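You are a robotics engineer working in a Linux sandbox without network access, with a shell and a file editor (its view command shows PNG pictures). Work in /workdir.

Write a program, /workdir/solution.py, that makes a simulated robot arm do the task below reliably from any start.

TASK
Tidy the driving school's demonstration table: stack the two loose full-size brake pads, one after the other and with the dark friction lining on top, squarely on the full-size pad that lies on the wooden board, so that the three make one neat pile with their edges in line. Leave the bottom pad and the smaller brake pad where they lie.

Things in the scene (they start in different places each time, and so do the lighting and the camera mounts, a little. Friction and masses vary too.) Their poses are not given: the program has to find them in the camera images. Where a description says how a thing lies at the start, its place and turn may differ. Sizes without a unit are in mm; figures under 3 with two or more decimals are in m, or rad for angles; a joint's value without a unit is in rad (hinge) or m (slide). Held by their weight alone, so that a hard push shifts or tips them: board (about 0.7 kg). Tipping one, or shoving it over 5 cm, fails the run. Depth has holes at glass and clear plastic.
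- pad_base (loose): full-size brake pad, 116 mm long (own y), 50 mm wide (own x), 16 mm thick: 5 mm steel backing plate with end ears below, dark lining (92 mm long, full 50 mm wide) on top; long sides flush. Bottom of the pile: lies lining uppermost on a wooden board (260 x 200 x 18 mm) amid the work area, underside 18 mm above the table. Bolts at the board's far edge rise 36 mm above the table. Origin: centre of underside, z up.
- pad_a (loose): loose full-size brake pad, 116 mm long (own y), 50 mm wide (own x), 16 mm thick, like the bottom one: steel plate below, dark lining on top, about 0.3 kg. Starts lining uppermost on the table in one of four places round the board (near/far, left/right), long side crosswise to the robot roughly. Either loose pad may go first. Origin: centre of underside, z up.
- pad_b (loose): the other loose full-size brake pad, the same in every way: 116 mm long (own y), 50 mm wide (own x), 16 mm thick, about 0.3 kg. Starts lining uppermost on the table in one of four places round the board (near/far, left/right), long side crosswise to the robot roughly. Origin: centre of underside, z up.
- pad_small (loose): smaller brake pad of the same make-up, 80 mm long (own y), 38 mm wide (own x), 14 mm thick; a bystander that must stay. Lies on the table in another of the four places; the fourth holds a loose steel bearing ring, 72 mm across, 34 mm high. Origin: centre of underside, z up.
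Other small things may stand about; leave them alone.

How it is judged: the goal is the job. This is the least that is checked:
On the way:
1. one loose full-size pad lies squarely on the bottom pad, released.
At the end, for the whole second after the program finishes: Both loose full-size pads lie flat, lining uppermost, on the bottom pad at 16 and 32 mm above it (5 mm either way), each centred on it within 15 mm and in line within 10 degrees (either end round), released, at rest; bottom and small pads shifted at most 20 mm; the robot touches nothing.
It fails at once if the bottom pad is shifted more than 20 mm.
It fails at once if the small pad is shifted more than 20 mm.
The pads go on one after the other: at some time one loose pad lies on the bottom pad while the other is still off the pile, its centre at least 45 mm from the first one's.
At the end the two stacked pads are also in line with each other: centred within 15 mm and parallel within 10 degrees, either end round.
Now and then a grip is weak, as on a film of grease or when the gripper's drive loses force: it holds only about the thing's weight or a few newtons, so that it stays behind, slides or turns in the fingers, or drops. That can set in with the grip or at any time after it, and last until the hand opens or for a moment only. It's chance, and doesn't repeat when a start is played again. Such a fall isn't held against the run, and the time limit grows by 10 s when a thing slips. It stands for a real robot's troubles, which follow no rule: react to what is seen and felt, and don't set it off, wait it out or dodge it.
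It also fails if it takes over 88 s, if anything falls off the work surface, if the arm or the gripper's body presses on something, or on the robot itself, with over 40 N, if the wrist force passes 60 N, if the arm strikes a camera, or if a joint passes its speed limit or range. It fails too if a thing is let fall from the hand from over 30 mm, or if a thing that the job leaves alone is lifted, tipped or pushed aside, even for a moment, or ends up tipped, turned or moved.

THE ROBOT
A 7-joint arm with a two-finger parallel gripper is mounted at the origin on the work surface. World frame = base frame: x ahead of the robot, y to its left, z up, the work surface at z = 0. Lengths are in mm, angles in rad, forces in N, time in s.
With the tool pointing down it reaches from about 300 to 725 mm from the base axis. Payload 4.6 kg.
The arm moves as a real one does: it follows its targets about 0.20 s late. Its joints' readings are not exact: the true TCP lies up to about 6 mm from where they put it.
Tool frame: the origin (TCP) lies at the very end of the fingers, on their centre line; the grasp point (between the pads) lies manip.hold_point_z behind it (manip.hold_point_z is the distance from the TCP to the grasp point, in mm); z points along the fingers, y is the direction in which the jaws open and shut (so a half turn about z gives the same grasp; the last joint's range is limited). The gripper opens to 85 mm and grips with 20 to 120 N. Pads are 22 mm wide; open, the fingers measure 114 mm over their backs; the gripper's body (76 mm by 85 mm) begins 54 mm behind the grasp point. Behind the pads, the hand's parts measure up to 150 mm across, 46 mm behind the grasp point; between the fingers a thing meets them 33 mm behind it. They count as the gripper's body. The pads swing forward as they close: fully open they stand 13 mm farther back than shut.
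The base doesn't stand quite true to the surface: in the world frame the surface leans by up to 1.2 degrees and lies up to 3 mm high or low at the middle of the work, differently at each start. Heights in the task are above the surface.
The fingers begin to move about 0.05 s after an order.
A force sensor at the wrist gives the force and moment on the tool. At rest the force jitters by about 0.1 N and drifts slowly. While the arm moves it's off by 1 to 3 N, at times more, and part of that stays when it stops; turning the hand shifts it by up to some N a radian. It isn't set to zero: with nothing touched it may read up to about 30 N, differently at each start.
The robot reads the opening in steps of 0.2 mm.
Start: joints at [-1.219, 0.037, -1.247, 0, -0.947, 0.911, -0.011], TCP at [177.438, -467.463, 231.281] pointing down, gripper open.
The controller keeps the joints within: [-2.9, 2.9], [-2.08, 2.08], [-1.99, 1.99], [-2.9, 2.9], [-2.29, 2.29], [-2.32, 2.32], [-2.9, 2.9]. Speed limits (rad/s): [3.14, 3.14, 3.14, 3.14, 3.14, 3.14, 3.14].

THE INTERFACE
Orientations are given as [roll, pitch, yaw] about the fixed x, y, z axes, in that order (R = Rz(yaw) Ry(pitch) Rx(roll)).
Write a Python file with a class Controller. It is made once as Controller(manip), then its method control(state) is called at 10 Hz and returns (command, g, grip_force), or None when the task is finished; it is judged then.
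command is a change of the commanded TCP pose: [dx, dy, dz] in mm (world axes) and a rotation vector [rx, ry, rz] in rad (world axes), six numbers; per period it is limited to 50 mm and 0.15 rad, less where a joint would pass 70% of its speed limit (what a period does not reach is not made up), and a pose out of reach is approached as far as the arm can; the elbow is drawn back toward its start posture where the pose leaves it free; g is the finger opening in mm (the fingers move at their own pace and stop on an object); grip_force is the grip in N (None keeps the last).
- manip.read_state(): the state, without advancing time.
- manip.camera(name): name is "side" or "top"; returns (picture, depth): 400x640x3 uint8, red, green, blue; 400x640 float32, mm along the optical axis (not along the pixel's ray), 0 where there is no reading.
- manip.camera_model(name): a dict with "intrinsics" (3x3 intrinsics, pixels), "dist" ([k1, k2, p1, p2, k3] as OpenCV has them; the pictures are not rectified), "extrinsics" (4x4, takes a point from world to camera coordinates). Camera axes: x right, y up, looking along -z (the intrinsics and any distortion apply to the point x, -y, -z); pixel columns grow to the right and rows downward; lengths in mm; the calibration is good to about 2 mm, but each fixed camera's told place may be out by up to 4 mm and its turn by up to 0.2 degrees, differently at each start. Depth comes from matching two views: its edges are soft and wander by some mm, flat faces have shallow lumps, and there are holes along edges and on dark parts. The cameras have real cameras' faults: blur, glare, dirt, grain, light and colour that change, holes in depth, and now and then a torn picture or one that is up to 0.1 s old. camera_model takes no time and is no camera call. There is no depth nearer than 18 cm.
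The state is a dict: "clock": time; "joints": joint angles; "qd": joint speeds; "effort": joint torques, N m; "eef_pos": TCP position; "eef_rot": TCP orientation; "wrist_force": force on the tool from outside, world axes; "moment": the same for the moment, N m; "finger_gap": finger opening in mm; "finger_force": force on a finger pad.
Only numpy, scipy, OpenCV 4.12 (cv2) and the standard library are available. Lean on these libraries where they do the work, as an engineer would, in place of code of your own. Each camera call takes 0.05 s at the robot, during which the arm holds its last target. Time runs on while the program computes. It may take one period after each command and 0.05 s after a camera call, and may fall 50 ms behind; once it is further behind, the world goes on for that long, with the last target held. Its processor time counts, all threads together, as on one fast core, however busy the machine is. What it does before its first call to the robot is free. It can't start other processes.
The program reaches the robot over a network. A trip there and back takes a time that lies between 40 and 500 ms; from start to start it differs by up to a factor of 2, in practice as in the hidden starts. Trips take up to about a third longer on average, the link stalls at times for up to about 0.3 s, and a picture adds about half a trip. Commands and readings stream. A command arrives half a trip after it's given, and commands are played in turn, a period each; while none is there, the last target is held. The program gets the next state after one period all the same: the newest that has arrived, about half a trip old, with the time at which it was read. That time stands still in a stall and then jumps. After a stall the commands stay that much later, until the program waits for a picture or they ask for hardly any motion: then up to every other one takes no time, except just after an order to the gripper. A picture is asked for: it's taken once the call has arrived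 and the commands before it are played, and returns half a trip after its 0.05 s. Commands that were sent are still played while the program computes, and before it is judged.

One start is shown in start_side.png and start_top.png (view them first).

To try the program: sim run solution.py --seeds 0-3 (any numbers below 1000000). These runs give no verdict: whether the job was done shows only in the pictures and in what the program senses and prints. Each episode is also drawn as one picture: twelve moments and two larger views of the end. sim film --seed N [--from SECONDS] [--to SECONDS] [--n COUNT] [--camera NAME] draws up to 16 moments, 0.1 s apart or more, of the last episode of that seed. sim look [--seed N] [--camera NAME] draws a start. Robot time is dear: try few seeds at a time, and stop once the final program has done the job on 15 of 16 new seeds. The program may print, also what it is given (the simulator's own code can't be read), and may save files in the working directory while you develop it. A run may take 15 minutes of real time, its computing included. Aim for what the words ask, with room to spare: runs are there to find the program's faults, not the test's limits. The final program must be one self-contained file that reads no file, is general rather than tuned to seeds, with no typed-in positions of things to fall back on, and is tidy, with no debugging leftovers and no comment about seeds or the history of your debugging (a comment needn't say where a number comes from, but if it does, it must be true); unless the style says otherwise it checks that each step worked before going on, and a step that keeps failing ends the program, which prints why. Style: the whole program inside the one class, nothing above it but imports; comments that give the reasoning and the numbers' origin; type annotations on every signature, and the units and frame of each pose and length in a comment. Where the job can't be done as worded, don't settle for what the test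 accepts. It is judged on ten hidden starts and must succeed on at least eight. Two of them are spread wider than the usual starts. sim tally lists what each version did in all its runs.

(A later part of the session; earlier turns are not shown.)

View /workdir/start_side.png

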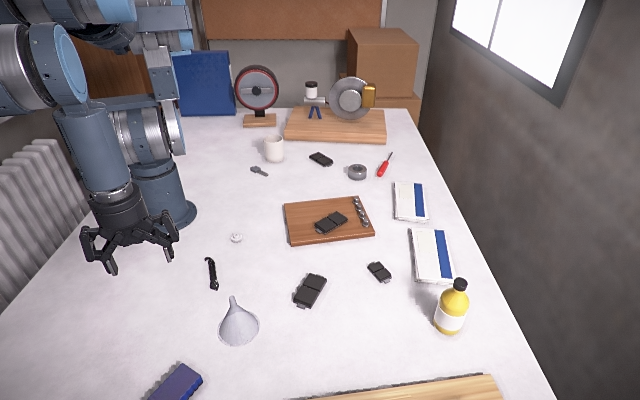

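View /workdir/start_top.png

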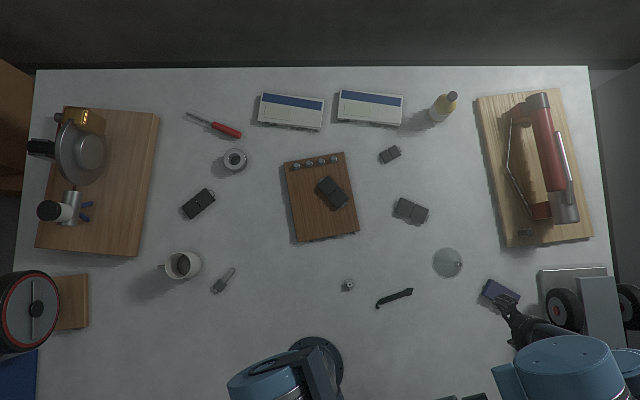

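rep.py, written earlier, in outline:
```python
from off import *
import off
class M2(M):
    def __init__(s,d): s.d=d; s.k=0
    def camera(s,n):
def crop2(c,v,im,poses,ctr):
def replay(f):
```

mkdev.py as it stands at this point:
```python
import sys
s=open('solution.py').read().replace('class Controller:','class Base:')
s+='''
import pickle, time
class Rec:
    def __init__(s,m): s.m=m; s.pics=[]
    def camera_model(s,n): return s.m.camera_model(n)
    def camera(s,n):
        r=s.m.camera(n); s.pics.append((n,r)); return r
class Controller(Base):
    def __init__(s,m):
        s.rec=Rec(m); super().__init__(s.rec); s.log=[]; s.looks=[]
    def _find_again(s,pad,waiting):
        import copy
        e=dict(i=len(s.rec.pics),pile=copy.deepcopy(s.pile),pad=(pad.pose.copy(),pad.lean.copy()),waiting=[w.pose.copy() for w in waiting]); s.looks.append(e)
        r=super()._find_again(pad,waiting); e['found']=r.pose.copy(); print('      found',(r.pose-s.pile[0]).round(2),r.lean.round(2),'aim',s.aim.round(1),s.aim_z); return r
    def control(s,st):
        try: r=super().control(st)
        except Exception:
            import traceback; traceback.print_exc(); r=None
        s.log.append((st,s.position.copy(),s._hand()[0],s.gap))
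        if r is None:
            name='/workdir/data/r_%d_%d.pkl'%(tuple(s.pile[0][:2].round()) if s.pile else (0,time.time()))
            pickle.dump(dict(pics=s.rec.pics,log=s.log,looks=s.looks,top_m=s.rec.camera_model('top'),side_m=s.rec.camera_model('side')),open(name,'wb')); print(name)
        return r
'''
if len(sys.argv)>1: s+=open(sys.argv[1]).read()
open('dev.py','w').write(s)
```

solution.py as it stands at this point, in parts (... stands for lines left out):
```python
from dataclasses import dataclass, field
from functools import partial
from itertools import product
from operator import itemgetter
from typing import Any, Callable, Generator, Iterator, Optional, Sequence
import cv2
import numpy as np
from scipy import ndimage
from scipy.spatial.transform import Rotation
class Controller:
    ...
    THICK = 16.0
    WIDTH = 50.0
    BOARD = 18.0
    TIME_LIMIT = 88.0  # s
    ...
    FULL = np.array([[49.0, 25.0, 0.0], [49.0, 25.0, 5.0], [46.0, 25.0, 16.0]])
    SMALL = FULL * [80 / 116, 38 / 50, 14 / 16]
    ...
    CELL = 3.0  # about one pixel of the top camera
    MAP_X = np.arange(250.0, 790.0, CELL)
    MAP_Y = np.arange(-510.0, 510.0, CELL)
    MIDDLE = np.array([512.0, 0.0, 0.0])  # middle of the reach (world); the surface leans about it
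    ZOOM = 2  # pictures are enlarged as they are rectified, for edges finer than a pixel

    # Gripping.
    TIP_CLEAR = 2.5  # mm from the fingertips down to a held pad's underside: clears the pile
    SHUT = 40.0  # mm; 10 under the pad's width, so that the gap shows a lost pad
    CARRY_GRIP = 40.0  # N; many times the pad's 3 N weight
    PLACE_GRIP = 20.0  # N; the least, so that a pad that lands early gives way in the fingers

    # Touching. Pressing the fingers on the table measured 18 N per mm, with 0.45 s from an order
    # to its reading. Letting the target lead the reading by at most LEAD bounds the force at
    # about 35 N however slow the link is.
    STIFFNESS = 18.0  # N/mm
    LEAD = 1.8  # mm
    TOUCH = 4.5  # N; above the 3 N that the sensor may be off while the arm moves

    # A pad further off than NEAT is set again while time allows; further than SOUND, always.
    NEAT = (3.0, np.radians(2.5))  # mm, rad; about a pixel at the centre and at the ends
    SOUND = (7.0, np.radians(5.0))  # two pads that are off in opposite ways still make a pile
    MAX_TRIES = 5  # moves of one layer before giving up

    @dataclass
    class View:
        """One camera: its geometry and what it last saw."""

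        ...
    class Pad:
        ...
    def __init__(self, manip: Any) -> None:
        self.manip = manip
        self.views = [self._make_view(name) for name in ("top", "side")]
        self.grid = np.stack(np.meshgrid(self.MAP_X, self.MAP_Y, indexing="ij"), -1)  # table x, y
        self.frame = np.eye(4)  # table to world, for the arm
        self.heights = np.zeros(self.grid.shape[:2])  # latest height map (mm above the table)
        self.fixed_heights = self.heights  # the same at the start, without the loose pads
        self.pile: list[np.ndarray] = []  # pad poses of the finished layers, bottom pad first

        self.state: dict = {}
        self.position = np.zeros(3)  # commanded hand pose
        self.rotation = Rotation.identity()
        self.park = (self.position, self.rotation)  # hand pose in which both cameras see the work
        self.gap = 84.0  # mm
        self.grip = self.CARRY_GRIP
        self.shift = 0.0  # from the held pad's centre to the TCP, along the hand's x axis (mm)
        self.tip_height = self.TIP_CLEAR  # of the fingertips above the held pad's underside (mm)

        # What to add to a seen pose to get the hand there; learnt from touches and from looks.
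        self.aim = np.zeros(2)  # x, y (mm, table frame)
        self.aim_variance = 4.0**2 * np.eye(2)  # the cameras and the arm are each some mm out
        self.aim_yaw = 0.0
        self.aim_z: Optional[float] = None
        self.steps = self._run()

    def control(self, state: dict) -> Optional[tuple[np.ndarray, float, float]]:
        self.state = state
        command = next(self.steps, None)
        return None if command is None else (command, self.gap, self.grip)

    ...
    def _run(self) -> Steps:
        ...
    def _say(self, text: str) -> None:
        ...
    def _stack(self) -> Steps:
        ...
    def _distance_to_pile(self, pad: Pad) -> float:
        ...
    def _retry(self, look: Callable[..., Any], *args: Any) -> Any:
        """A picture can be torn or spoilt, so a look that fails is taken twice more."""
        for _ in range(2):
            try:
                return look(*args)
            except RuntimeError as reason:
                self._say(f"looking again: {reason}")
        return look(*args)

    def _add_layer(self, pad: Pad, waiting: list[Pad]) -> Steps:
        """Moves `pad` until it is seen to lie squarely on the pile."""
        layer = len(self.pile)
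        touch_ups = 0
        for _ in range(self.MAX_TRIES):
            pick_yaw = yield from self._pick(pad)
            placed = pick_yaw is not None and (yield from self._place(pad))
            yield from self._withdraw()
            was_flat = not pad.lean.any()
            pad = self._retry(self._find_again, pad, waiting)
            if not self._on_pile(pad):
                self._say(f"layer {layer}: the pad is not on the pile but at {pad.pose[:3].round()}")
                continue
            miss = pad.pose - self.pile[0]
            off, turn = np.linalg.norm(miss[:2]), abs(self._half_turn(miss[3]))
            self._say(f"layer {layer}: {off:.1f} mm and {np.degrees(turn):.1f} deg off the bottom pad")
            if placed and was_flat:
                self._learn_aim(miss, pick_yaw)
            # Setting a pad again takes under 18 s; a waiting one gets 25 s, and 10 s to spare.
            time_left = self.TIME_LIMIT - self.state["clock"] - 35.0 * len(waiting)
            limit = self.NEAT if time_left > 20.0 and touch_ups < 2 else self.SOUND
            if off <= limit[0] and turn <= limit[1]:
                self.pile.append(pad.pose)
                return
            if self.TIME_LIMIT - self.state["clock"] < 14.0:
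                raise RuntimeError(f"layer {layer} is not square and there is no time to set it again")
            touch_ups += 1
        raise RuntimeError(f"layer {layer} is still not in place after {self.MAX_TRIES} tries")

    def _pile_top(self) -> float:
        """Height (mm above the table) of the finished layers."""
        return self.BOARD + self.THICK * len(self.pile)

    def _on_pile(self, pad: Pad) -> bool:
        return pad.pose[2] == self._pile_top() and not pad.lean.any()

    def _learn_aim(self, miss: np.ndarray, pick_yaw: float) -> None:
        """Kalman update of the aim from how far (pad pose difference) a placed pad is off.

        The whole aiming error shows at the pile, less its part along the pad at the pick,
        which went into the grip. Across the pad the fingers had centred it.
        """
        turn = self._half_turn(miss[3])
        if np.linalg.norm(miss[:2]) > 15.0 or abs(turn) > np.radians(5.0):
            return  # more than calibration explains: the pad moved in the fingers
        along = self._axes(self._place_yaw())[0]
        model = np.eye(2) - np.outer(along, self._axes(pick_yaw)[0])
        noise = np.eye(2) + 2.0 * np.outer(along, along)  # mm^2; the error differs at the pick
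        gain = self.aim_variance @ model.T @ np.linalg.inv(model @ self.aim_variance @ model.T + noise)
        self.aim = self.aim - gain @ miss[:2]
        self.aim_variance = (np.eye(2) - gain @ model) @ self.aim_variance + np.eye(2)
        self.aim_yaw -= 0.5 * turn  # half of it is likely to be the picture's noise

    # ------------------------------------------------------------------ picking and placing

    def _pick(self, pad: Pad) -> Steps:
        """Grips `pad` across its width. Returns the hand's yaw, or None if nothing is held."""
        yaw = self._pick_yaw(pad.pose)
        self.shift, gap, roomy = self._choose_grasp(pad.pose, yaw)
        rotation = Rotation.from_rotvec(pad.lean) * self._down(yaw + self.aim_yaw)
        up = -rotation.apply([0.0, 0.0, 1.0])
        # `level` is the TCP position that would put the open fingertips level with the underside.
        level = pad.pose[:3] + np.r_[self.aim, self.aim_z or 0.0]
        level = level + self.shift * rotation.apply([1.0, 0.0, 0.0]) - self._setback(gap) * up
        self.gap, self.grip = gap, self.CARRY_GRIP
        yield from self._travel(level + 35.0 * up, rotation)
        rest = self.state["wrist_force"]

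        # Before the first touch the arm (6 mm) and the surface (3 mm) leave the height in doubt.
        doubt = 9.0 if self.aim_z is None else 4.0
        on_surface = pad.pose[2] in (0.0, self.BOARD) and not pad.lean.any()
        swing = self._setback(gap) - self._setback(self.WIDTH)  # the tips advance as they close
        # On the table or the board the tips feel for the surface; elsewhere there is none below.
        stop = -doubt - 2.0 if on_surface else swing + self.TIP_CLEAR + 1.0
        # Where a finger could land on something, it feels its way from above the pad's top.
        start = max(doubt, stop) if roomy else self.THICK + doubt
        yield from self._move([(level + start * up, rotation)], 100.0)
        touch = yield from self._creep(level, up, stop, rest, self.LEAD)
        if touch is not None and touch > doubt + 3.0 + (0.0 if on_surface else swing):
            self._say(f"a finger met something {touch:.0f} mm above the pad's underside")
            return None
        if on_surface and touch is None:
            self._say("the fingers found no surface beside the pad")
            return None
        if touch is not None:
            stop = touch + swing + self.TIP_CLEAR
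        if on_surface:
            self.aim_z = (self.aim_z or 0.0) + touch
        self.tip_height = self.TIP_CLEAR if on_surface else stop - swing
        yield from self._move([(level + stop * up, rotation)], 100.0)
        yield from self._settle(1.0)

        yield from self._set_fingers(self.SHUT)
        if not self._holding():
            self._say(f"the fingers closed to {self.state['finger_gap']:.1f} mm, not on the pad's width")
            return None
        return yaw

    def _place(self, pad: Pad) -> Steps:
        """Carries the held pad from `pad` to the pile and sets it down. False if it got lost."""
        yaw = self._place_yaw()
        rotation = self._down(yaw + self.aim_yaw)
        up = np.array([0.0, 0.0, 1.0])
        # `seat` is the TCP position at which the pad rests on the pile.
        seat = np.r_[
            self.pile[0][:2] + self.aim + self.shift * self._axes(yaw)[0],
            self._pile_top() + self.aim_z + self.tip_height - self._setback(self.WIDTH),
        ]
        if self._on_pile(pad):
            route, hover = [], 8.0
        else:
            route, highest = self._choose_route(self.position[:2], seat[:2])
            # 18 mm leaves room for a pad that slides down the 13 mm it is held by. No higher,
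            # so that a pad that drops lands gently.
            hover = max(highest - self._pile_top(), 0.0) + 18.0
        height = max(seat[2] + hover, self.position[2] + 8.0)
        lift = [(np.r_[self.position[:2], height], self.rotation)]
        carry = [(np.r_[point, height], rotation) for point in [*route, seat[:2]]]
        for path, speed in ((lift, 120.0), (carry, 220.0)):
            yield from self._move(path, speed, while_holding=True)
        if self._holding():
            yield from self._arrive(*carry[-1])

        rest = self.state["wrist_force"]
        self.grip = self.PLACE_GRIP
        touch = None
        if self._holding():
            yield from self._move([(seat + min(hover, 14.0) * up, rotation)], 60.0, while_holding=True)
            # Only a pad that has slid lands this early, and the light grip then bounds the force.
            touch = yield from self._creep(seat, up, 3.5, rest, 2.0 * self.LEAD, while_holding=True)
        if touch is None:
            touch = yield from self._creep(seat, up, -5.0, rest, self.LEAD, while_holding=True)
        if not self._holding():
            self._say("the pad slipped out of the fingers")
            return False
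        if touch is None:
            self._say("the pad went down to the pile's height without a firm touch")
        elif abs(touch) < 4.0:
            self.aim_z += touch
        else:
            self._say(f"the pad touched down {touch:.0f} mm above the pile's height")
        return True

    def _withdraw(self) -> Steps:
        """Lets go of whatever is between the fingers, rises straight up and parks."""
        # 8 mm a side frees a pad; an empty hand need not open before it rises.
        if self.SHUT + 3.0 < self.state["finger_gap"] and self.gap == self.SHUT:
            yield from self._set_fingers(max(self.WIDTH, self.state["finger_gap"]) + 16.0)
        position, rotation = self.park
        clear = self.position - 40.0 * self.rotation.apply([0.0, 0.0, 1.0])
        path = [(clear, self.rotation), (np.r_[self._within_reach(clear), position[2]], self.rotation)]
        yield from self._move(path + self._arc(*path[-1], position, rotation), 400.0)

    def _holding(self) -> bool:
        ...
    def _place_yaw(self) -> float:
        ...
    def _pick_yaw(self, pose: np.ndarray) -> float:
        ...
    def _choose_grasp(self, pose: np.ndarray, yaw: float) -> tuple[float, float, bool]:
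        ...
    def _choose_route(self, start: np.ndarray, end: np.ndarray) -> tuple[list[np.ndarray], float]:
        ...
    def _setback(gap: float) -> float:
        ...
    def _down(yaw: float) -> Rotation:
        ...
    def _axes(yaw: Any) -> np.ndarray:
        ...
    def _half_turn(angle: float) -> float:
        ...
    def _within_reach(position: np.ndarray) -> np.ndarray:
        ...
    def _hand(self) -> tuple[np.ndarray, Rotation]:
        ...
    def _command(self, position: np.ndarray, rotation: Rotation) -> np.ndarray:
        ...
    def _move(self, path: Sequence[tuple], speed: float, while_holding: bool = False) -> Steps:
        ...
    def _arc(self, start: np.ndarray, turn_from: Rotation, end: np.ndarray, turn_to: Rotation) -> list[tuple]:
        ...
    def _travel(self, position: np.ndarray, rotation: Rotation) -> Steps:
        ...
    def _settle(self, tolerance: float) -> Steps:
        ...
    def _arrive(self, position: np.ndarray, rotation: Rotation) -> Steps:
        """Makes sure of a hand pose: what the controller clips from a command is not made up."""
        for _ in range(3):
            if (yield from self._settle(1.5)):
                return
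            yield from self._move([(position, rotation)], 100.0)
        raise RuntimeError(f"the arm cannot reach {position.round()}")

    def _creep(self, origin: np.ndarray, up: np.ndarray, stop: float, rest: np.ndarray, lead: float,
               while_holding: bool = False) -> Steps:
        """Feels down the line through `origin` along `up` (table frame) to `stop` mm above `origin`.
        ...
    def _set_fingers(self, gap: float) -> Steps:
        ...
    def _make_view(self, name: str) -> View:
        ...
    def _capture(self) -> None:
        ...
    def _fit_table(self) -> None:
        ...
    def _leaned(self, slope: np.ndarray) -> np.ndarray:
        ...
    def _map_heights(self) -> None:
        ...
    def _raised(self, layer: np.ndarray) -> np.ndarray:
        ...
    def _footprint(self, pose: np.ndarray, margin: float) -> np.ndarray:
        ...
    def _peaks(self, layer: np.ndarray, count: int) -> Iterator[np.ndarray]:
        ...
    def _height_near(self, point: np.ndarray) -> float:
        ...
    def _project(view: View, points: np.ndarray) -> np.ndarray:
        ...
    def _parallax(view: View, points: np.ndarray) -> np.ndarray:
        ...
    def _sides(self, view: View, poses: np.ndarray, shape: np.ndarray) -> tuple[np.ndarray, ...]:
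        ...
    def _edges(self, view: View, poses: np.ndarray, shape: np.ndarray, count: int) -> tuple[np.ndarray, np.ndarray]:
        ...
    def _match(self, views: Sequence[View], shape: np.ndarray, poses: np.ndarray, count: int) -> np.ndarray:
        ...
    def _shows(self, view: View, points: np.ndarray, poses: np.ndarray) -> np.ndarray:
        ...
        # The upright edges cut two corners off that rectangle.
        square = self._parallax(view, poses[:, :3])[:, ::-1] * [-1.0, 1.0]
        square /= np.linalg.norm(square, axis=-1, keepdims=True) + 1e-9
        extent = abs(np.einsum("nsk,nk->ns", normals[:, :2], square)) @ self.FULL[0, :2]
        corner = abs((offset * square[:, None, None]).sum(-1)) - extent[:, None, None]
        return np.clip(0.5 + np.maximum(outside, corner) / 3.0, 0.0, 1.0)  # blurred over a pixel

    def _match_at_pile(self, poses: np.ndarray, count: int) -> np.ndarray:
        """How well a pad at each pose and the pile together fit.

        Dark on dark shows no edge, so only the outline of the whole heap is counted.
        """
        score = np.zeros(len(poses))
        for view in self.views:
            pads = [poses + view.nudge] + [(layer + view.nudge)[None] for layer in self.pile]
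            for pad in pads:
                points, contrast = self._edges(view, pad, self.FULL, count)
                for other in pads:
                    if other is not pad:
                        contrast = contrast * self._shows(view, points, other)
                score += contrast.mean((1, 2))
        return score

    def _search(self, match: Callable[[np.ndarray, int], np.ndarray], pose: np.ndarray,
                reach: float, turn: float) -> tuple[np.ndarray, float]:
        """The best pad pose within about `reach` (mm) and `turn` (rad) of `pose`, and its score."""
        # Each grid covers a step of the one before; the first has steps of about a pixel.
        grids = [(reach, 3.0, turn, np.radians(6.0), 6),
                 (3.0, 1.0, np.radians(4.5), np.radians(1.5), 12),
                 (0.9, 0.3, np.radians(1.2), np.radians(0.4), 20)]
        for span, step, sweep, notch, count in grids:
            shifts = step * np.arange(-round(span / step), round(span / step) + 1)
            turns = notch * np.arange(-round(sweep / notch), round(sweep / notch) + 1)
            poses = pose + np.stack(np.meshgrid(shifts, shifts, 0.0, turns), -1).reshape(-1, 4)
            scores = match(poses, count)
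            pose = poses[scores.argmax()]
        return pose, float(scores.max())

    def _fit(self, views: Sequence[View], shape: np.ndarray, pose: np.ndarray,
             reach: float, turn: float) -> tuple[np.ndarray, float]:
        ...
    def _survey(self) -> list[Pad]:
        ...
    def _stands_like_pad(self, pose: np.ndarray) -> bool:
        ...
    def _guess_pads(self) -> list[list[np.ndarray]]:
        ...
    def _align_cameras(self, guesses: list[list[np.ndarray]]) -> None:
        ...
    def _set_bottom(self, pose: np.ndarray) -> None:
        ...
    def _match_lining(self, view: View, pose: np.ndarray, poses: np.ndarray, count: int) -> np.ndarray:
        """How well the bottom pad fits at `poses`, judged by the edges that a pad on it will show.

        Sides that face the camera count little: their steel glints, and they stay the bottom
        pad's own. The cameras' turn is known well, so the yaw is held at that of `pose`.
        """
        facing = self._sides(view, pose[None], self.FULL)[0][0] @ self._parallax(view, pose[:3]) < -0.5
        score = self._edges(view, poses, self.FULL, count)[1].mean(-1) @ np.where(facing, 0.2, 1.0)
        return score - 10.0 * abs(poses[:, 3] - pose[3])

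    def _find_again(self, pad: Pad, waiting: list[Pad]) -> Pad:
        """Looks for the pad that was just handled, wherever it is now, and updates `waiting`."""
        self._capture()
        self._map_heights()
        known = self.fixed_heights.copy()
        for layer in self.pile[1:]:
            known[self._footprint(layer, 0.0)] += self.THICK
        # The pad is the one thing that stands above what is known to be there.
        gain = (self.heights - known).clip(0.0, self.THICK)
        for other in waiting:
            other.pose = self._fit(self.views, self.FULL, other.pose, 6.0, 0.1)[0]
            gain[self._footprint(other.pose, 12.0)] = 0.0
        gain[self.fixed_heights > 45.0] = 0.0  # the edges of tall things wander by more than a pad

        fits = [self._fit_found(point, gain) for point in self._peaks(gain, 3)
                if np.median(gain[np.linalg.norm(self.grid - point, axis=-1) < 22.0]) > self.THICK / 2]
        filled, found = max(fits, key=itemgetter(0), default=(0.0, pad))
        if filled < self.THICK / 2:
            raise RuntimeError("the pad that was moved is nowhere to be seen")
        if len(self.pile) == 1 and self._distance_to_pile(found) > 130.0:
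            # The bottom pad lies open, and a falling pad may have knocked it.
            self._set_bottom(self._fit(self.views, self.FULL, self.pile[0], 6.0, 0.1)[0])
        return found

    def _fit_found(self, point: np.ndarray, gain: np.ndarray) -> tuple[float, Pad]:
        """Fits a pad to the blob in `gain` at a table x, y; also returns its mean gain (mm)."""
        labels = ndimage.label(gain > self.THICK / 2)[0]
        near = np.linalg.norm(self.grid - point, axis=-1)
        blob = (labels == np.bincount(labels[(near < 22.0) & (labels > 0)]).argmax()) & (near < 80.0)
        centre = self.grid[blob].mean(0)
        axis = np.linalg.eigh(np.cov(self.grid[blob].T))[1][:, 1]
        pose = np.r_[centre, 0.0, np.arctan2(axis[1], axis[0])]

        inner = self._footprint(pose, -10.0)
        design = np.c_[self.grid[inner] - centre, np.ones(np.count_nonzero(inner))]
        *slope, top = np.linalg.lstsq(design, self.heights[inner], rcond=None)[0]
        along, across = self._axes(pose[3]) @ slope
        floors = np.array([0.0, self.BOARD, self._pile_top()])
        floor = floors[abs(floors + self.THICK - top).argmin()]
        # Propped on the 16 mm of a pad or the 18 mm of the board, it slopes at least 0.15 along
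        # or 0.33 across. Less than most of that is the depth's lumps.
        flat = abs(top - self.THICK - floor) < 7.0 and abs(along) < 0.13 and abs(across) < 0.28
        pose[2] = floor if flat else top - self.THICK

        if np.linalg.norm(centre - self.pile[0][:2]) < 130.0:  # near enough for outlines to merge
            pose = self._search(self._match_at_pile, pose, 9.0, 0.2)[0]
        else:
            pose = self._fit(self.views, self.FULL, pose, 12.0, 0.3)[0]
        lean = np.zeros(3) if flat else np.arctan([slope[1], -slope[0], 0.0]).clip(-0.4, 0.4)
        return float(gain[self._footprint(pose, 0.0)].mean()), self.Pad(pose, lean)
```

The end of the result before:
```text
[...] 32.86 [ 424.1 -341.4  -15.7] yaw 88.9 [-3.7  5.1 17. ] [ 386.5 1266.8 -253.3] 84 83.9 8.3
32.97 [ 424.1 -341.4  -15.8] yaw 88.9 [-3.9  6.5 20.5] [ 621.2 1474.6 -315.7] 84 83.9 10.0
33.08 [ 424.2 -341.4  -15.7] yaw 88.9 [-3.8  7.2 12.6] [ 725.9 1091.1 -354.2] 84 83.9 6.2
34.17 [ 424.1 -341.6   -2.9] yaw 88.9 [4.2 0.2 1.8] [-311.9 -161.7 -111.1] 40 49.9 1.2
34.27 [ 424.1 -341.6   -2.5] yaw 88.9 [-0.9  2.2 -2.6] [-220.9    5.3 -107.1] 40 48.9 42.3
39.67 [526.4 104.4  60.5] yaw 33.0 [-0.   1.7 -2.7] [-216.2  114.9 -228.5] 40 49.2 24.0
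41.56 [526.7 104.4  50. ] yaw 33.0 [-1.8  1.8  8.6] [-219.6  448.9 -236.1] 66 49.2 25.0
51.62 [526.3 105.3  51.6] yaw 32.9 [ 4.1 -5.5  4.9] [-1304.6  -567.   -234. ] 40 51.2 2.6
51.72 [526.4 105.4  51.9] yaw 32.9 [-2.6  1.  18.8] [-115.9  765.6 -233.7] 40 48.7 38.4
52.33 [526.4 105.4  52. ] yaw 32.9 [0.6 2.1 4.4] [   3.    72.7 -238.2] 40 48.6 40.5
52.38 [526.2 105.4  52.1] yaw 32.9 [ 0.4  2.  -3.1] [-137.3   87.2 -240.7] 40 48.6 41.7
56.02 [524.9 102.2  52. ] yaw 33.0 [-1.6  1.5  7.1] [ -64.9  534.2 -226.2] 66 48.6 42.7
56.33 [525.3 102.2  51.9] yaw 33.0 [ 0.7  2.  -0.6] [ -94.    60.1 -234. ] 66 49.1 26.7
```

```bash
cd /workdir; cat > land.py <<'E'
from rep import *
d=pickle.load(open(sys.argv[1],'rb')); m=M2(d); c=C(m); c.state={'clock':0}; c._survey()
for e in d['looks']:
    m.k=e['i']; c._capture(); c.pile=[c.pile[0]]+e['pile'][1:]
    V=c.views
    for vs in (V,V[:1],V[1:]):
        c.views=vs; r=np.arange(-9,9.1,1); out=[]
        for a in range(-8,9,2):
            P=c.pile[0]+np.stack(np.meshgrid(r,r,16.*len(c.pile),np.radians(a)),-1).reshape(-1,4)
            s=c._match_at_pile(P,16); q=P[s.argmax()]-c.pile[0]; out.append('%d:(%d,%d)%.3f'%(a,round(q[0]),round(q[1]),s.max()))
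        print(' '.join(out))
    c.views=V; print()
E
python3 land.py data/r_476_-23.pkl
```

```text
[  0.0 s] bottom pad at [476. -23.], loose pads at [655. 218.] and [ 564. -303.]
-8:(6,3)0.763 -6:(6,3)0.755 -4:(6,2)0.759 -2:(6,2)0.756 0:(7,2)0.748 2:(8,2)0.740 4:(8,1)0.737 6:(8,0)0.737 8:(8,0)0.725
-8:(8,4)0.262 -6:(7,2)0.274 -4:(7,2)0.284 -2:(7,1)0.290 0:(7,0)0.288 2:(7,0)0.277 4:(7,0)0.266 6:(8,-1)0.255 8:(8,-2)0.242
-8:(5,1)0.523 -6:(5,2)0.499 -4:(5,3)0.496 -2:(5,3)0.482 0:(6,3)0.470 2:(8,6)0.480 4:(8,5)0.493 6:(8,2)0.492 8:(7,1)0.490

-8:(2,3)0.639 -6:(2,2)0.657 -4:(1,1)0.679 -2:(2,1)0.712 0:(2,2)0.734 2:(2,3)0.755 4:(2,2)0.756 6:(2,2)0.777 8:(2,2)0.779
-8:(3,5)0.245 -6:(3,8)0.250 -4:(2,7)0.259 -2:(2,6)0.269 0:(2,4)0.282 2:(2,3)0.296 4:(2,1)0.306 6:(2,1)0.315 8:(2,1)0.310
-8:(0,0)0.404 -6:(1,-1)0.418 -4:(1,0)0.429 -2:(2,0)0.446 0:(2,1)0.460 2:(2,2)0.459 4:(2,2)0.453 6:(3,2)0.472 8:(3,2)0.479

-8:(0,4)0.737 -6:(0,3)0.754 -4:(0,3)0.751 -2:(0,2)0.746 0:(0,2)0.730 2:(1,3)0.717 4:(1,3)0.704 6:(2,2)0.701 8:(1,8)0.705
-8:(0,4)0.307 -6:(0,4)0.319 -4:(0,3)0.328 -2:(-1,2)0.331 0:(-1,1)0.330 2:(0,2)0.321 4:(0,1)0.307 6:(0,9)0.305 8:(0,9)0.311
-8:(-1,3)0.433 -6:(-1,2)0.437 -4:(0,3)0.424 -2:(0,4)0.420 0:(0,4)0.409 2:(1,4)0.402 4:(2,2)0.414 6:(2,1)0.423 8:(2,1)0.425

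-8:(1,2)0.662 -6:(1,2)0.694 -4:(1,1)0.737 -2:(1,1)0.765 0:(1,2)0.782 2:(1,3)0.784 4:(1,2)0.764 6:(1,1)0.740 8:(1,2)0.746
-8:(3,6)0.286 -6:(2,3)0.297 -4:(2,4)0.308 -2:(1,4)0.320 0:(1,3)0.335 2:(1,3)0.345 4:(1,1)0.350 6:(1,1)0.350 8:(1,1)0.338
-8:(0,0)0.400 -6:(0,-1)0.413 -4:(1,0)0.436 -2:(1,1)0.445 0:(1,2)0.449 2:(1,3)0.438 4:(0,3)0.421 6:(2,3)0.400 8:(1,2)0.409

-8:(2,0)0.777 -6:(2,0)0.808 -4:(1,-1)0.827 -2:(2,-1)0.833 0:(2,-1)0.821 2:(2,-1)0.796 4:(2,0)0.767 6:(2,0)0.724 8:(2,1)0.687
-8:(3,2)0.330 -6:(3,1)0.337 -4:(2,-1)0.348 -2:(2,-1)0.352 0:(2,-2)0.349 2:(2,-2)0.335 4:(1,0)0.311 6:(1,0)0.300 8:(1,1)0.277
-8:(0,-1)0.481 -6:(0,-1)0.489 -4:(1,0)0.495 -2:(1,1)0.494 0:(2,2)0.489 2:(2,2)0.480 4:(2,1)0.461 6:(3,-1)0.433 8:(3,0)0.426
```

```bash
cd /workdir; cp solution.py v1.py; python3 - <<'E'
s=open('solution.py').read()
def rep(a,b):
    global s
    assert s.count(a)==1,a
    s=s.replace(a,b)
a=s.index('    def _match_at_pile'); b=s.index('    def _search')
s=s[:a]+'''    def _side_weights(self, view: View, pose: np.ndarray) -> np.ndarray:
        """How much each side of a pad pose tells a camera about a pad that lies on top.

        That goes by its length in the picture. A side that faces a slanting camera tells little:
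        its steel glints, and its outline stays the bottom pad's.
        """
        ends = self._project(view, self._edges(view, pose[None], self.FULL, 2)[0][0])
        facing = self._sides(view, pose[None], self.FULL)[0][0] @ self._parallax(view, pose[:3]) < -0.5
        return np.linalg.norm(ends[:, 1] - ends[:, 0], axis=-1) * np.where(facing, 0.1, 1.0)

    def _match_on_pile(self, poses: np.ndarray, count: int) -> np.ndarray:
        """How well a pad on the pile fits at each pose; these are roughly in line with the pile.

        Dark on dark shows no edge, so each side counts the outline of the pile as a whole.
        """
        score = np.zeros(len(poses))
        for view in self.views:
            pads = [poses + view.nudge] + [(layer + view.nudge)[None] for layer in self.pile]
            total, length = np.zeros((2, len(poses), 4))
            for pad in pads:
                points, contrast = self._edges(view, pad, self.FULL, count)
                shown = np.prod([self._shows(view, points, other) * np.ones((len(poses), 1, 1))
                                 for other in pads if other is not pad], axis=0)
                total += (shown * contrast).sum(-1)
                length += shown.sum(-1)
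            score += total / np.maximum(length, 1.0) @ self._side_weights(view, self.pile[0])
        return score

'''+s[b:]
a=s.index('        """How well the bottom pad fits at'); b=s.index('    def _find_again')
s=s[:a]+'''        """How well the bottom pad fits at `poses`, judged by the sides that a pad on it will show."""
        score = self._edges(view, poses, self.FULL, count)[1].mean(-1) @ self._side_weights(view, pose)
        return np.where(poses[:, 3] == pose[3], score, -np.inf)  # the cameras' turn is known well

'''+s[b:]
rep('''        if np.linalg.norm(centre - self.pile[0][:2]) < 130.0:  # near enough for outlines to merge
            pose = self._search(self._match_at_pile, pose, 9.0, 0.2)[0]
''','''        turn = self._half_turn(pose[3] - self.pile[0][3])
        if pose[2] == self._pile_top() and abs(turn) < 0.4:
            pose[3] = self.pile[0][3] + turn  # the same end round as the pile, so that the sides pair up
            pose = self._search(self._match_on_pile, pose, 9.0, 0.2)[0]
''')
open('solution.py','w').write(s)
E
sed -i "s/_match_at_pile/_match_on_pile/; s/%.3f/%.0f/; s/c.pile=\[c.pile\[0\]\]+e\['pile'\]\[1:\]/c.pile=[c.pile[0]]+[q-[0,0,0,np.pi*round((q[3]-c.pile[0][3])\/np.pi)] for q in e['pile'][1:]]/" land.py; python3 land.py data/r_476_-23.pkl;python3 rep.py data/r_476_-23.pkl data/r_528_107.pkl
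```

View /workdir/data/a.png

```text
[  0.0 s] bottom pad at [476. -23.], loose pads at [655. 218.] and [ 564. -303.]
-8:(6,3)83 -6:(6,2)87 -4:(6,2)89 -2:(6,1)91 0:(7,1)91 2:(7,1)89 4:(7,0)87 6:(7,0)84 8:(8,-1)80
-8:(8,4)41 -6:(7,3)43 -4:(7,2)44 -2:(7,1)45 0:(7,1)45 2:(7,0)43 4:(7,-1)41 6:(7,-1)38 8:(8,-2)36
-8:(4,1)46 -6:(4,1)47 -4:(4,1)47 -2:(5,1)47 0:(6,1)47 2:(6,1)46 4:(8,0)46 6:(7,1)46 8:(8,0)45

-8:(2,4)71 -6:(2,2)74 -4:(1,1)78 -2:(1,1)82 0:(1,-1)86 2:(1,-1)88 4:(1,0)90 6:(2,1)92 8:(2,1)90
-8:(3,6)37 -6:(3,7)37 -4:(2,6)38 -2:(2,4)40 0:(2,3)42 2:(2,3)44 4:(1,1)46 6:(1,1)47 8:(1,1)45
-8:(1,1)37 -6:(0,0)39 -4:(1,-1)41 -2:(1,0)43 0:(1,0)45 2:(1,0)45 4:(0,0)45 6:(3,1)45 8:(3,1)45

-8:(0,4)86 -6:(0,3)90 -4:(0,2)92 -2:(0,2)94 0:(0,2)94 2:(0,2)91 4:(1,1)87 6:(1,1)84 8:(1,1)81
-8:(0,5)46 -6:(1,4)47 -4:(0,3)49 -2:(0,2)50 0:(0,2)50 2:(0,2)48 4:(0,1)46 6:(0,2)43 8:(0,9)42
-8:(-1,1)42 -6:(-1,1)44 -4:(-1,2)44 -2:(0,2)44 0:(0,2)44 2:(0,2)43 4:(1,1)42 6:(2,1)42 8:(1,1)42

-8:(2,3)76 -6:(1,2)80 -4:(1,2)85 -2:(1,1)90 0:(1,2)93 2:(1,1)94 4:(0,1)95 6:(1,1)93 8:(1,1)90
-8:(3,5)42 -6:(2,4)43 -4:(2,4)45 -2:(1,3)47 0:(1,2)49 2:(1,2)50 4:(1,1)51 6:(1,1)51 8:(1,2)48
-8:(-1,0)38 -6:(0,0)40 -4:(0,0)42 -2:(0,0)44 0:(0,0)45 2:(0,1)45 4:(0,0)44 6:(-1,1)43 8:(0,0)43

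-8:(2,1)88 -6:(2,0)93 -4:(2,-1)96 -2:(2,-1)99 0:(2,-2)99 2:(2,-2)96 4:(1,0)92 6:(1,0)88 8:(1,0)82
-8:(3,3)48 -6:(3,1)50 -4:(2,-1)52 -2:(2,-2)53 0:(2,-2)54 2:(2,-2)52 4:(1,0)49 6:(1,0)47 8:(1,1)42
-8:(0,-1)43 -6:(0,-1)45 -4:(0,-1)46 -2:(0,-1)46 0:(1,-1)46 2:(1,-1)45 4:(1,-1)43 6:(1,-1)42 8:(0,-2)41

[  0.0 s] bottom pad at [476. -23.], loose pads at [655. 218.] and [ 564. -303.]
    [ 6.46  1.36 16.   -1.87] [0. 0. 0.] cpu 0.90
    [ 2.02  1.08 16.    6.21] [0. 0. 0.] cpu 0.86
    [ 0.27  1.4  16.   -1.36] [0. 0. 0.] cpu 0.88
    [ 0.38  0.61 16.    3.37] [0. 0. 0.] cpu 0.85
    [ 1.6  -1.19 32.   -1.4 ] [0. 0. 0.] cpu 0.99
[  0.0 s] bottom pad at [528. 107.], loose pads at [639. 305.] and [ 426. -339.]
    [ 0.45  2.66 16.   -0.32] [0. 0. 0.] cpu 0.91
    [ 2.02  2.52 32.   -0.11] [0. 0. 0.] cpu 0.94
    [ 0.44  0.19 32.   -0.15] [0. 0. 0.] cpu 0.98
```

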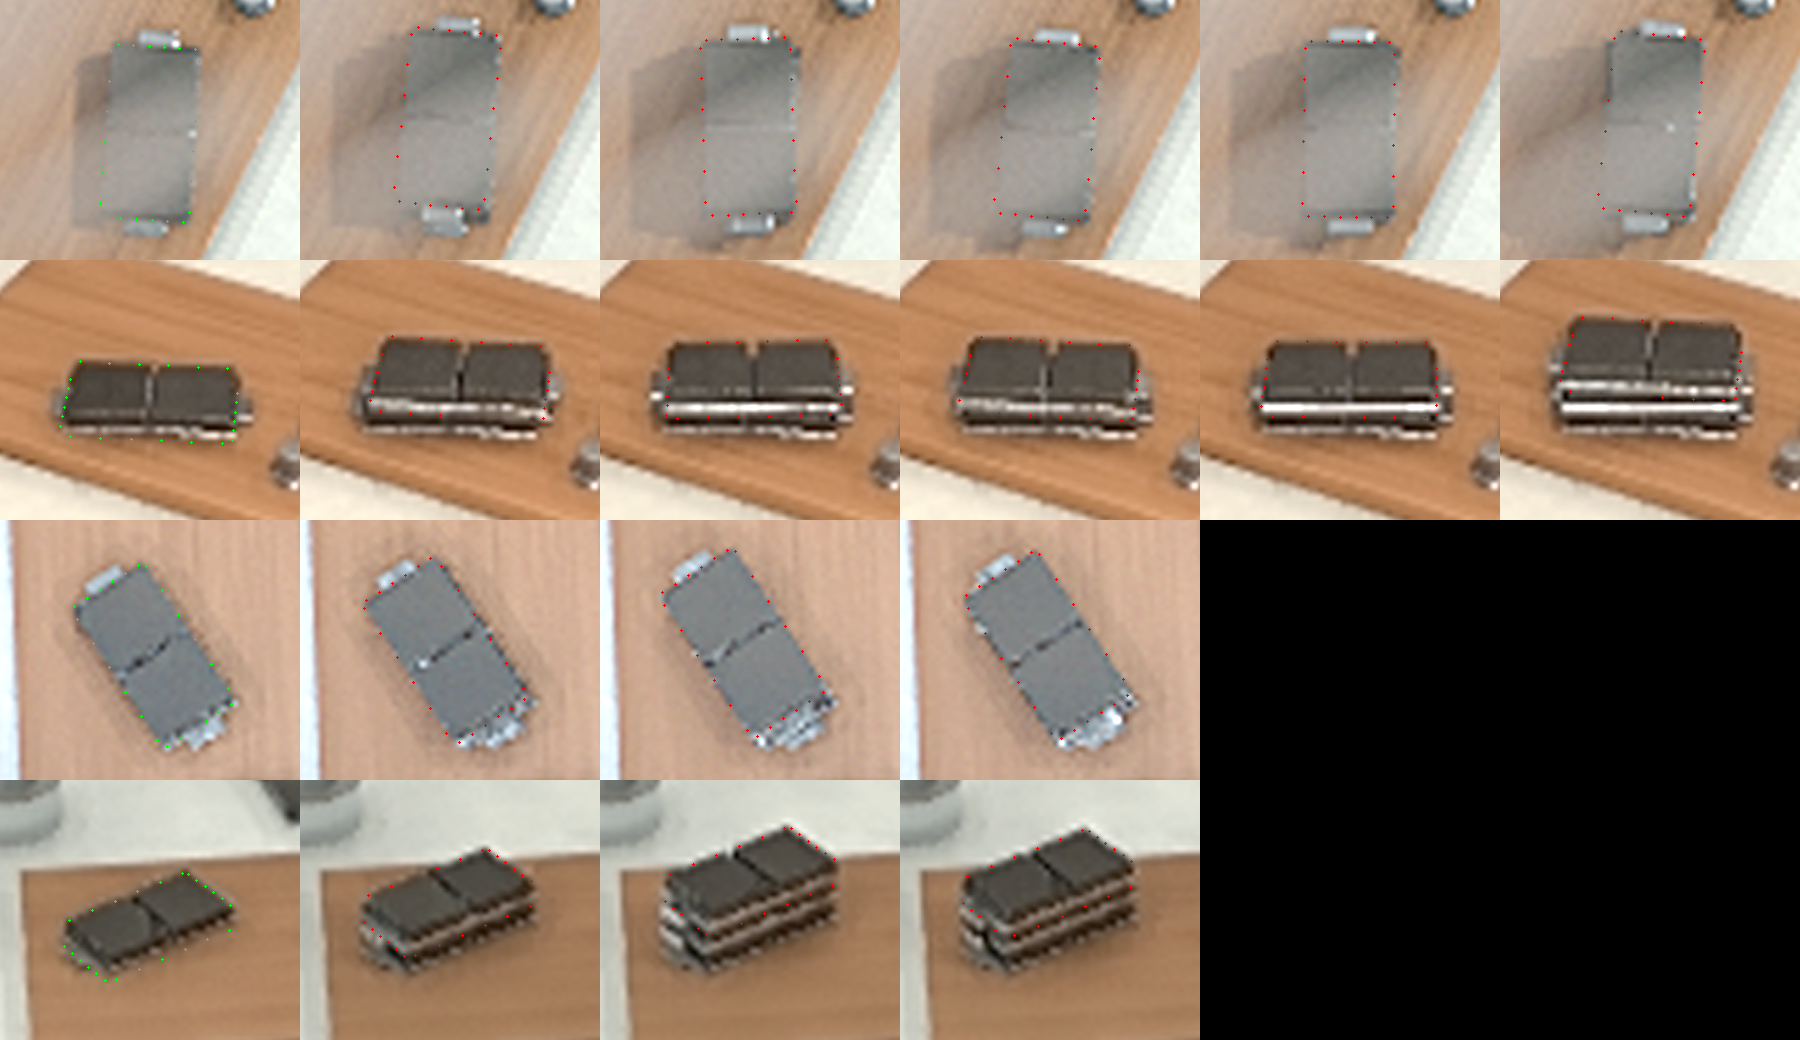

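```bash
cd /workdir; python3 - <<'E'
s=open('solution.py').read()
def rep(a,b,n=1):
    global s
    assert s.count(a)==n,a
    s=s.replace(a,b)
rep('''    CARRY_GRIP = 40.0  # N; many times the pad's 3 N weight
    PLACE_GRIP = 20.0  # N; the least, so that a pad that lands early gives way in the fingers
''','''    GRIP = 30.0  # N; ten times the pad's weight, yet a pad that lands askew can right itself
''')
rep('''        self.grip = self.CARRY_GRIP
''','')
rep('''self.gap, self.grip)''','''self.gap, self.GRIP)''')
rep('''        self.aim_yaw = 0.0
        self.aim_z: Optional[float] = None
''','''        self.table_z: Optional[float] = None  # z (mm), from the last touch beside a pad
        self.pile_z: Optional[float] = None  # z (mm), from the last touch on the pile
        self.deadline = self.TIME_LIMIT
''')
rep('''        self.aim_yaw -= 0.5 * turn  # half of it is likely to be the picture's noise
''','')
rep("SOUND = (7.0, np.radians(5.0))","SOUND = (6.0, np.radians(4.0))")
rep('''        for _ in range(2):
            try:
                return look(*args)
            except RuntimeError as reason:
                self._say(f"looking again: {reason}")
        return look(*args)
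''','''        for _ in range(3):
            try:
                return look(*args)
            except RuntimeError as reason:
                self._say(f"a look failed: {reason}")
            finally:
                self.state = self.manip.read_state()  # looking takes some seconds
        raise RuntimeError("three looks in a row failed")
''')
rep('''            time_left = self.TIME_LIMIT - self.state["clock"] - 35.0 * len(waiting)
''','''            time_left = self.TIME_LIMIT - self.state["clock"] - 32.0 * len(waiting)
''')
rep("# Setting a pad again takes under 18 s; a waiting one gets 25 s, and 10 s to spare.","# Setting a pad again takes about 14 s and fetching one about 21 s; half as much\n            # again is allowed for each.")
rep('''self.TIME_LIMIT - self.state["clock"] < 14.0''','''self.deadline - self.state["clock"] < 15.0''')
a=s.index('    def _pick(self'); b=s.index('    def _place(self')
s=s[:a]+'''    def _pick(self, pad: Pad) -> Steps:
        """Grips `pad` across its width. Returns the hand's yaw, or None if nothing is held."""
        yaw = self._pick_yaw(pad.pose)
        self.shift, self.gap, roomy = self._choose_grasp(pad.pose, yaw)
        rotation = Rotation.from_rotvec(pad.lean) * self._down(yaw)
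        up = -rotation.apply([0.0, 0.0, 1.0])
        swing = self._setback(self.gap) - self._setback(self.WIDTH)  # the tips advance as they close
        height_known = self._on_pile(pad) and self.pile_z is not None
        # `level` is the TCP position that would put the open fingertips level with the underside.
        level = pad.pose[:3] + np.r_[self.aim, self.pile_z if height_known else self.table_z or 0.0]
        level += self.shift * rotation.apply([1.0, 0.0, 0.0]) - self._setback(self.gap) * up
        yield from self._travel(level + 35.0 * up, rotation)

        if self._on_pile(pad) and roomy:
            # Nothing is there to feel for; stay well above the pad below instead.
            floor = 1.0 if height_known else 3.0
        else:
            floor = yield from self._feel_floor(pad, level, up, roomy)
            if floor is None:
                return None
        on_surface = self._on_surface(pad)
        if on_surface:
            self.table_z = (self.table_z or 0.0) + floor
        self.tip_height = self.TIP_CLEAR + (0.0 if on_surface else floor)
        yield from self._move([(level + (floor + self.TIP_CLEAR + swing) * up, rotation)], 100.0)
        yield from self._settle(1.0)

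        yield from self._set_fingers(self.SHUT)
        if not self._holding():
            self._say(f"the fingers closed to {self.state['finger_gap']:.1f} mm, not on the pad's width")
            return None
        return yaw

    def _feel_floor(self, pad: Pad, level: np.ndarray, up: np.ndarray, roomy: bool) -> Steps:
        """Lowers the open fingers beside `pad`, along `up` toward the TCP position `level`.

        Returns how low (mm above `level`) the fingertips can go, or None if that gives no grip.
        """
        rest = self.state["wrist_force"]
        # The arm (6 mm), the surface (3 mm) and its lean leave the height in doubt until the
        # first touch; after it, only how the arm's error varies over the table.
        doubt = 10.0 if self.table_z is None else 6.0
        # Where a finger could land on something, it feels its way from above the pad's top.
        start = doubt if roomy and self._on_surface(pad) else self.BOARD + doubt
        yield from self._move([(level + start * up, self.rotation)], 100.0)
        stop = -doubt - 3.0 if self._on_surface(pad) else 1.0
        touch = yield from self._creep(level, up, stop, rest, self.LEAD)
        if touch is None:
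            if not self._on_surface(pad):
                return stop
            self._say("the fingers found no surface beside the pad")
        elif touch > doubt + 3.0:
            self._say(f"a finger met something {touch:.0f} mm above the pad's underside")
            return None
        return touch

'''+s[b:]
rep('''    def _learn_aim(''','''    def _on_surface(self, pad: Pad) -> bool:
        return pad.pose[2] in (0.0, self.BOARD) and not pad.lean.any()

    def _learn_aim(''')
rep("self._down(yaw + self.aim_yaw)","self._down(yaw)")
rep('''        seat = np.r_[
''','''        error_z = self.table_z if self.pile_z is None else self.pile_z
        seat = np.r_[
''')
rep("        # `seat` is the TCP position at which the pad rests on the pile.\n        error_z = self.table_z if self.pile_z is None else self.pile_z\n","        error_z = (self.table_z or 0.0) if self.pile_z is None else self.pile_z\n        # `seat` is the TCP position at which the pad rests on the pile.\n")
rep("self._pile_top() + self.aim_z +","self._pile_top() + error_z +")
rep('''        self.grip = self.PLACE_GRIP
''','')
rep('''            # Only a pad that has slid lands this early, and the light grip then bounds the force.
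''','''            # A pad seldom lands this early, and one in the fingers is half as stiff as they are.
''')
rep("up, -5.0, rest","up, -7.0, rest")
rep('''            self._say("the pad slipped out of the fingers")
''','''            self._say("the pad slipped out of the fingers")
            self.deadline += 10.0  # the task's allowance for a slip
''')
rep('''        elif abs(touch) < 4.0:
            self.aim_z += touch
        else:
            self._say(f"the pad touched down {touch:.0f} mm above the pile's height")
''','''        elif touch > 6.0:  # more than the arm's error: the pad slid or turned in the fingers
            self._say(f"the pad touched down {touch:.0f} mm early")
        else:
            self.pile_z = error_z + touch
''')
rep("self._set_fingers(max(self.WIDTH, self.state[\"finger_gap\"]) + 16.0)","self._set_fingers(min(self.state[\"finger_gap\"] + 16.0, 84.0))")
open('solution.py','w').write(s)
E
sed -i "s/s.aim_z)/'z',s.table_z and round(s.table_z,1),s.pile_z and round(s.pile_z,1))/" mkdev.py; python3 mkdev.py; sim run dev.py --seeds 2-7
```

```text
seed 2: ran (3.54 s, 0.28 s of it while the program computed)
  peaks (forces smoothed over 0.04 s; joint_speed as a share of its limit): {'wrist_N': 0.05, 'joint_speed': 0.0}
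  printed:
    Traceback (most recent call last):
      File "/workdir/dev.py", line 876, in control
        try: r=super().control(st)
               ~~~~~~~~~~~~~~~^^^^
      File "/workdir/dev.py", line 114, in control
        command = next(self.steps, None)
      File "/workdir/dev.py", line 121, in _run
        yield from self._stack()
      File "/workdir/dev.py", line 129, in _stack
        loose = self._retry(self._survey)
      File "/workdir/dev.py", line 150, in _retry
        self.state = self.manip.read_state()  # looking takes some seconds
                     ^^^^^^^^^^^^^^^^^^^^^
    AttributeError: 'Rec' object has no attribute 'read_state'
    [  0.0 s] bottom pad at [520.  13.], loose pads at [604. 274.] and [ 431. -150.]
    /workdir/data/r_520_13.pkl
seed 3: ran (2.84 s, 0.21 s of it while the program computed)
  peaks (forces smoothed over 0.04 s; joint_speed as a share of its limit): {'wrist_N': 0.04, 'joint_speed': 0.0}
  printed:
    Traceback (most recent call last):
      File "/workdir/dev.py", line 876, in control
        try: r=super().control(st)
               ~~~~~~~~~~~~~~~^^^^
      File "/workdir/dev.py", line 114, in control
        command = next(self.steps, None)
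      File "/workdir/dev.py", line 121, in _run
        yield from self._stack()
      File "/workdir/dev.py", line 129, in _stack
        loose = self._retry(self._survey)
      File "/workdir/dev.py", line 150, in _retry
        self.state = self.manip.read_state()  # looking takes some seconds
                     ^^^^^^^^^^^^^^^^^^^^^
    AttributeError: 'Rec' object has no attribute 'read_state'
    [  0.0 s] bottom pad at [462. -62.], loose pads at [511. 161.] and [562. 349.]
    /workdir/data/r_462_-62.pkl
seed 4: ran (3.08 s, 0.32 s of it while the program computed)
  peaks (forces smoothed over 0.04 s; joint_speed as a share of its limit): {'wrist_N': 0.03, 'joint_speed': 0.0}
  printed:
    Traceback (most recent call last):
      File "/workdir/dev.py", line 876, in control
        try: r=super().control(st)
               ~~~~~~~~~~~~~~~^^^^
      File "/workdir/dev.py", line 114, in control
        command = next(self.steps, None)
      File "/workdir/dev.py", line 121, in _run
        yield from self._stack()
      File "/workdir/dev.py", line 129, in _stack
        loose = self._retry(self._survey)
      File "/workdir/dev.py", line 150, in _retry
        self.state = self.manip.read_state()  # looking takes some seconds
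                     ^^^^^^^^^^^^^^^^^^^^^
    AttributeError: 'Rec' object has no attribute 'read_state'
    [  0.0 s] bottom pad at [400. 127.], loose pads at [ 558. -182.] and [ 365. -247.]
    /workdir/data/r_400_127.pkl
seed 5: ran (3.31 s, 0.37 s of it while the program computed)
  peaks (forces smoothed over 0.04 s; joint_speed as a share of its limit): {'wrist_N': 0.04, 'joint_speed': 0.0}
  printed:
    Traceback (most recent call last):
      File "/workdir/dev.py", line 876, in control
        try: r=super().control(st)
               ~~~~~~~~~~~~~~~^^^^
      File "/workdir/dev.py", line 114, in control
        command = next(self.steps, None)
      File "/workdir/dev.py", line 121, in _run
        yield from self._stack()
      File "/workdir/dev.py", line 129, in _stack
        loose = self._retry(self._survey)
      File "/workdir/dev.py", line 150, in _retry
        self.state = self.manip.read_state()  # looking takes some seconds
                     ^^^^^^^^^^^^^^^^^^^^^
    AttributeError: 'Rec' object has no attribute 'read_state'
    [  0.0 s] bottom pad at [591.   3.], loose pads at [499. 359.] and [ 558. -312.]
    /workdir/data/r_591_3.pkl
seed 6: ran (2.83 s, 0.15 s of it while the program computed)
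  peaks (forces smoothed over 0.04 s; joint_speed as a share of its limit): {'wrist_N': 0.04, 'joint_speed': 0.0}
  printed:
    Traceback (most recent call last):
      File "/workdir/dev.py", line 876, in control
        try: r=super().control(st)
               ~~~~~~~~~~~~~~~^^^^
      File "/workdir/dev.py", line 114, in control
        command = next(self.steps, None)
      File "/workdir/dev.py", line 121, in _run
        yield from self._stack()
      File "/workdir/dev.py", line 129, in _stack
        loose = self._retry(self._survey)
      File "/workdir/dev.py", line 150, in _retry
        self.state = self.manip.read_state()  # looking takes some seconds
                     ^^^^^^^^^^^^^^^^^^^^^
    AttributeError: 'Rec' object has no attribute 'read_state'
    [  0.0 s] bottom pad at [ 417. -101.], loose pads at [394. 315.] and [556. 331.]
    /workdir/data/r_417_-101.pkl
seed 7: ran (2.69 s, 0.21 s of it while the program computed)
  peaks (forces smoothed over 0.04 s; joint_speed as a share of its limit): {'wrist_N': 0.05, 'joint_speed': 0.0}
  printed:
    Traceback (most recent call last):
      File "/workdir/dev.py", line 876, in control
        try: r=super().control(st)
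               ~~~~~~~~~~~~~~~^^^^
      File "/workdir/dev.py", line 114, in control
        command = next(self.steps, None)
      File "/workdir/dev.py", line 121, in _run
        yield from self._stack()
      File "/workdir/dev.py", line 129, in _stack
        loose = self._retry(self._survey)
      File "/workdir/dev.py", line 150, in _retry
        self.state = self.manip.read_state()  # looking takes some seconds
                     ^^^^^^^^^^^^^^^^^^^^^
    AttributeError: 'Rec' object has no attribute 'read_state'
    [  0.0 s] bottom pad at [443. -47.], loose pads at [374. 198.] and [ 347. -274.]
    /workdir/data/r_443_-47.pkl
6 run
```

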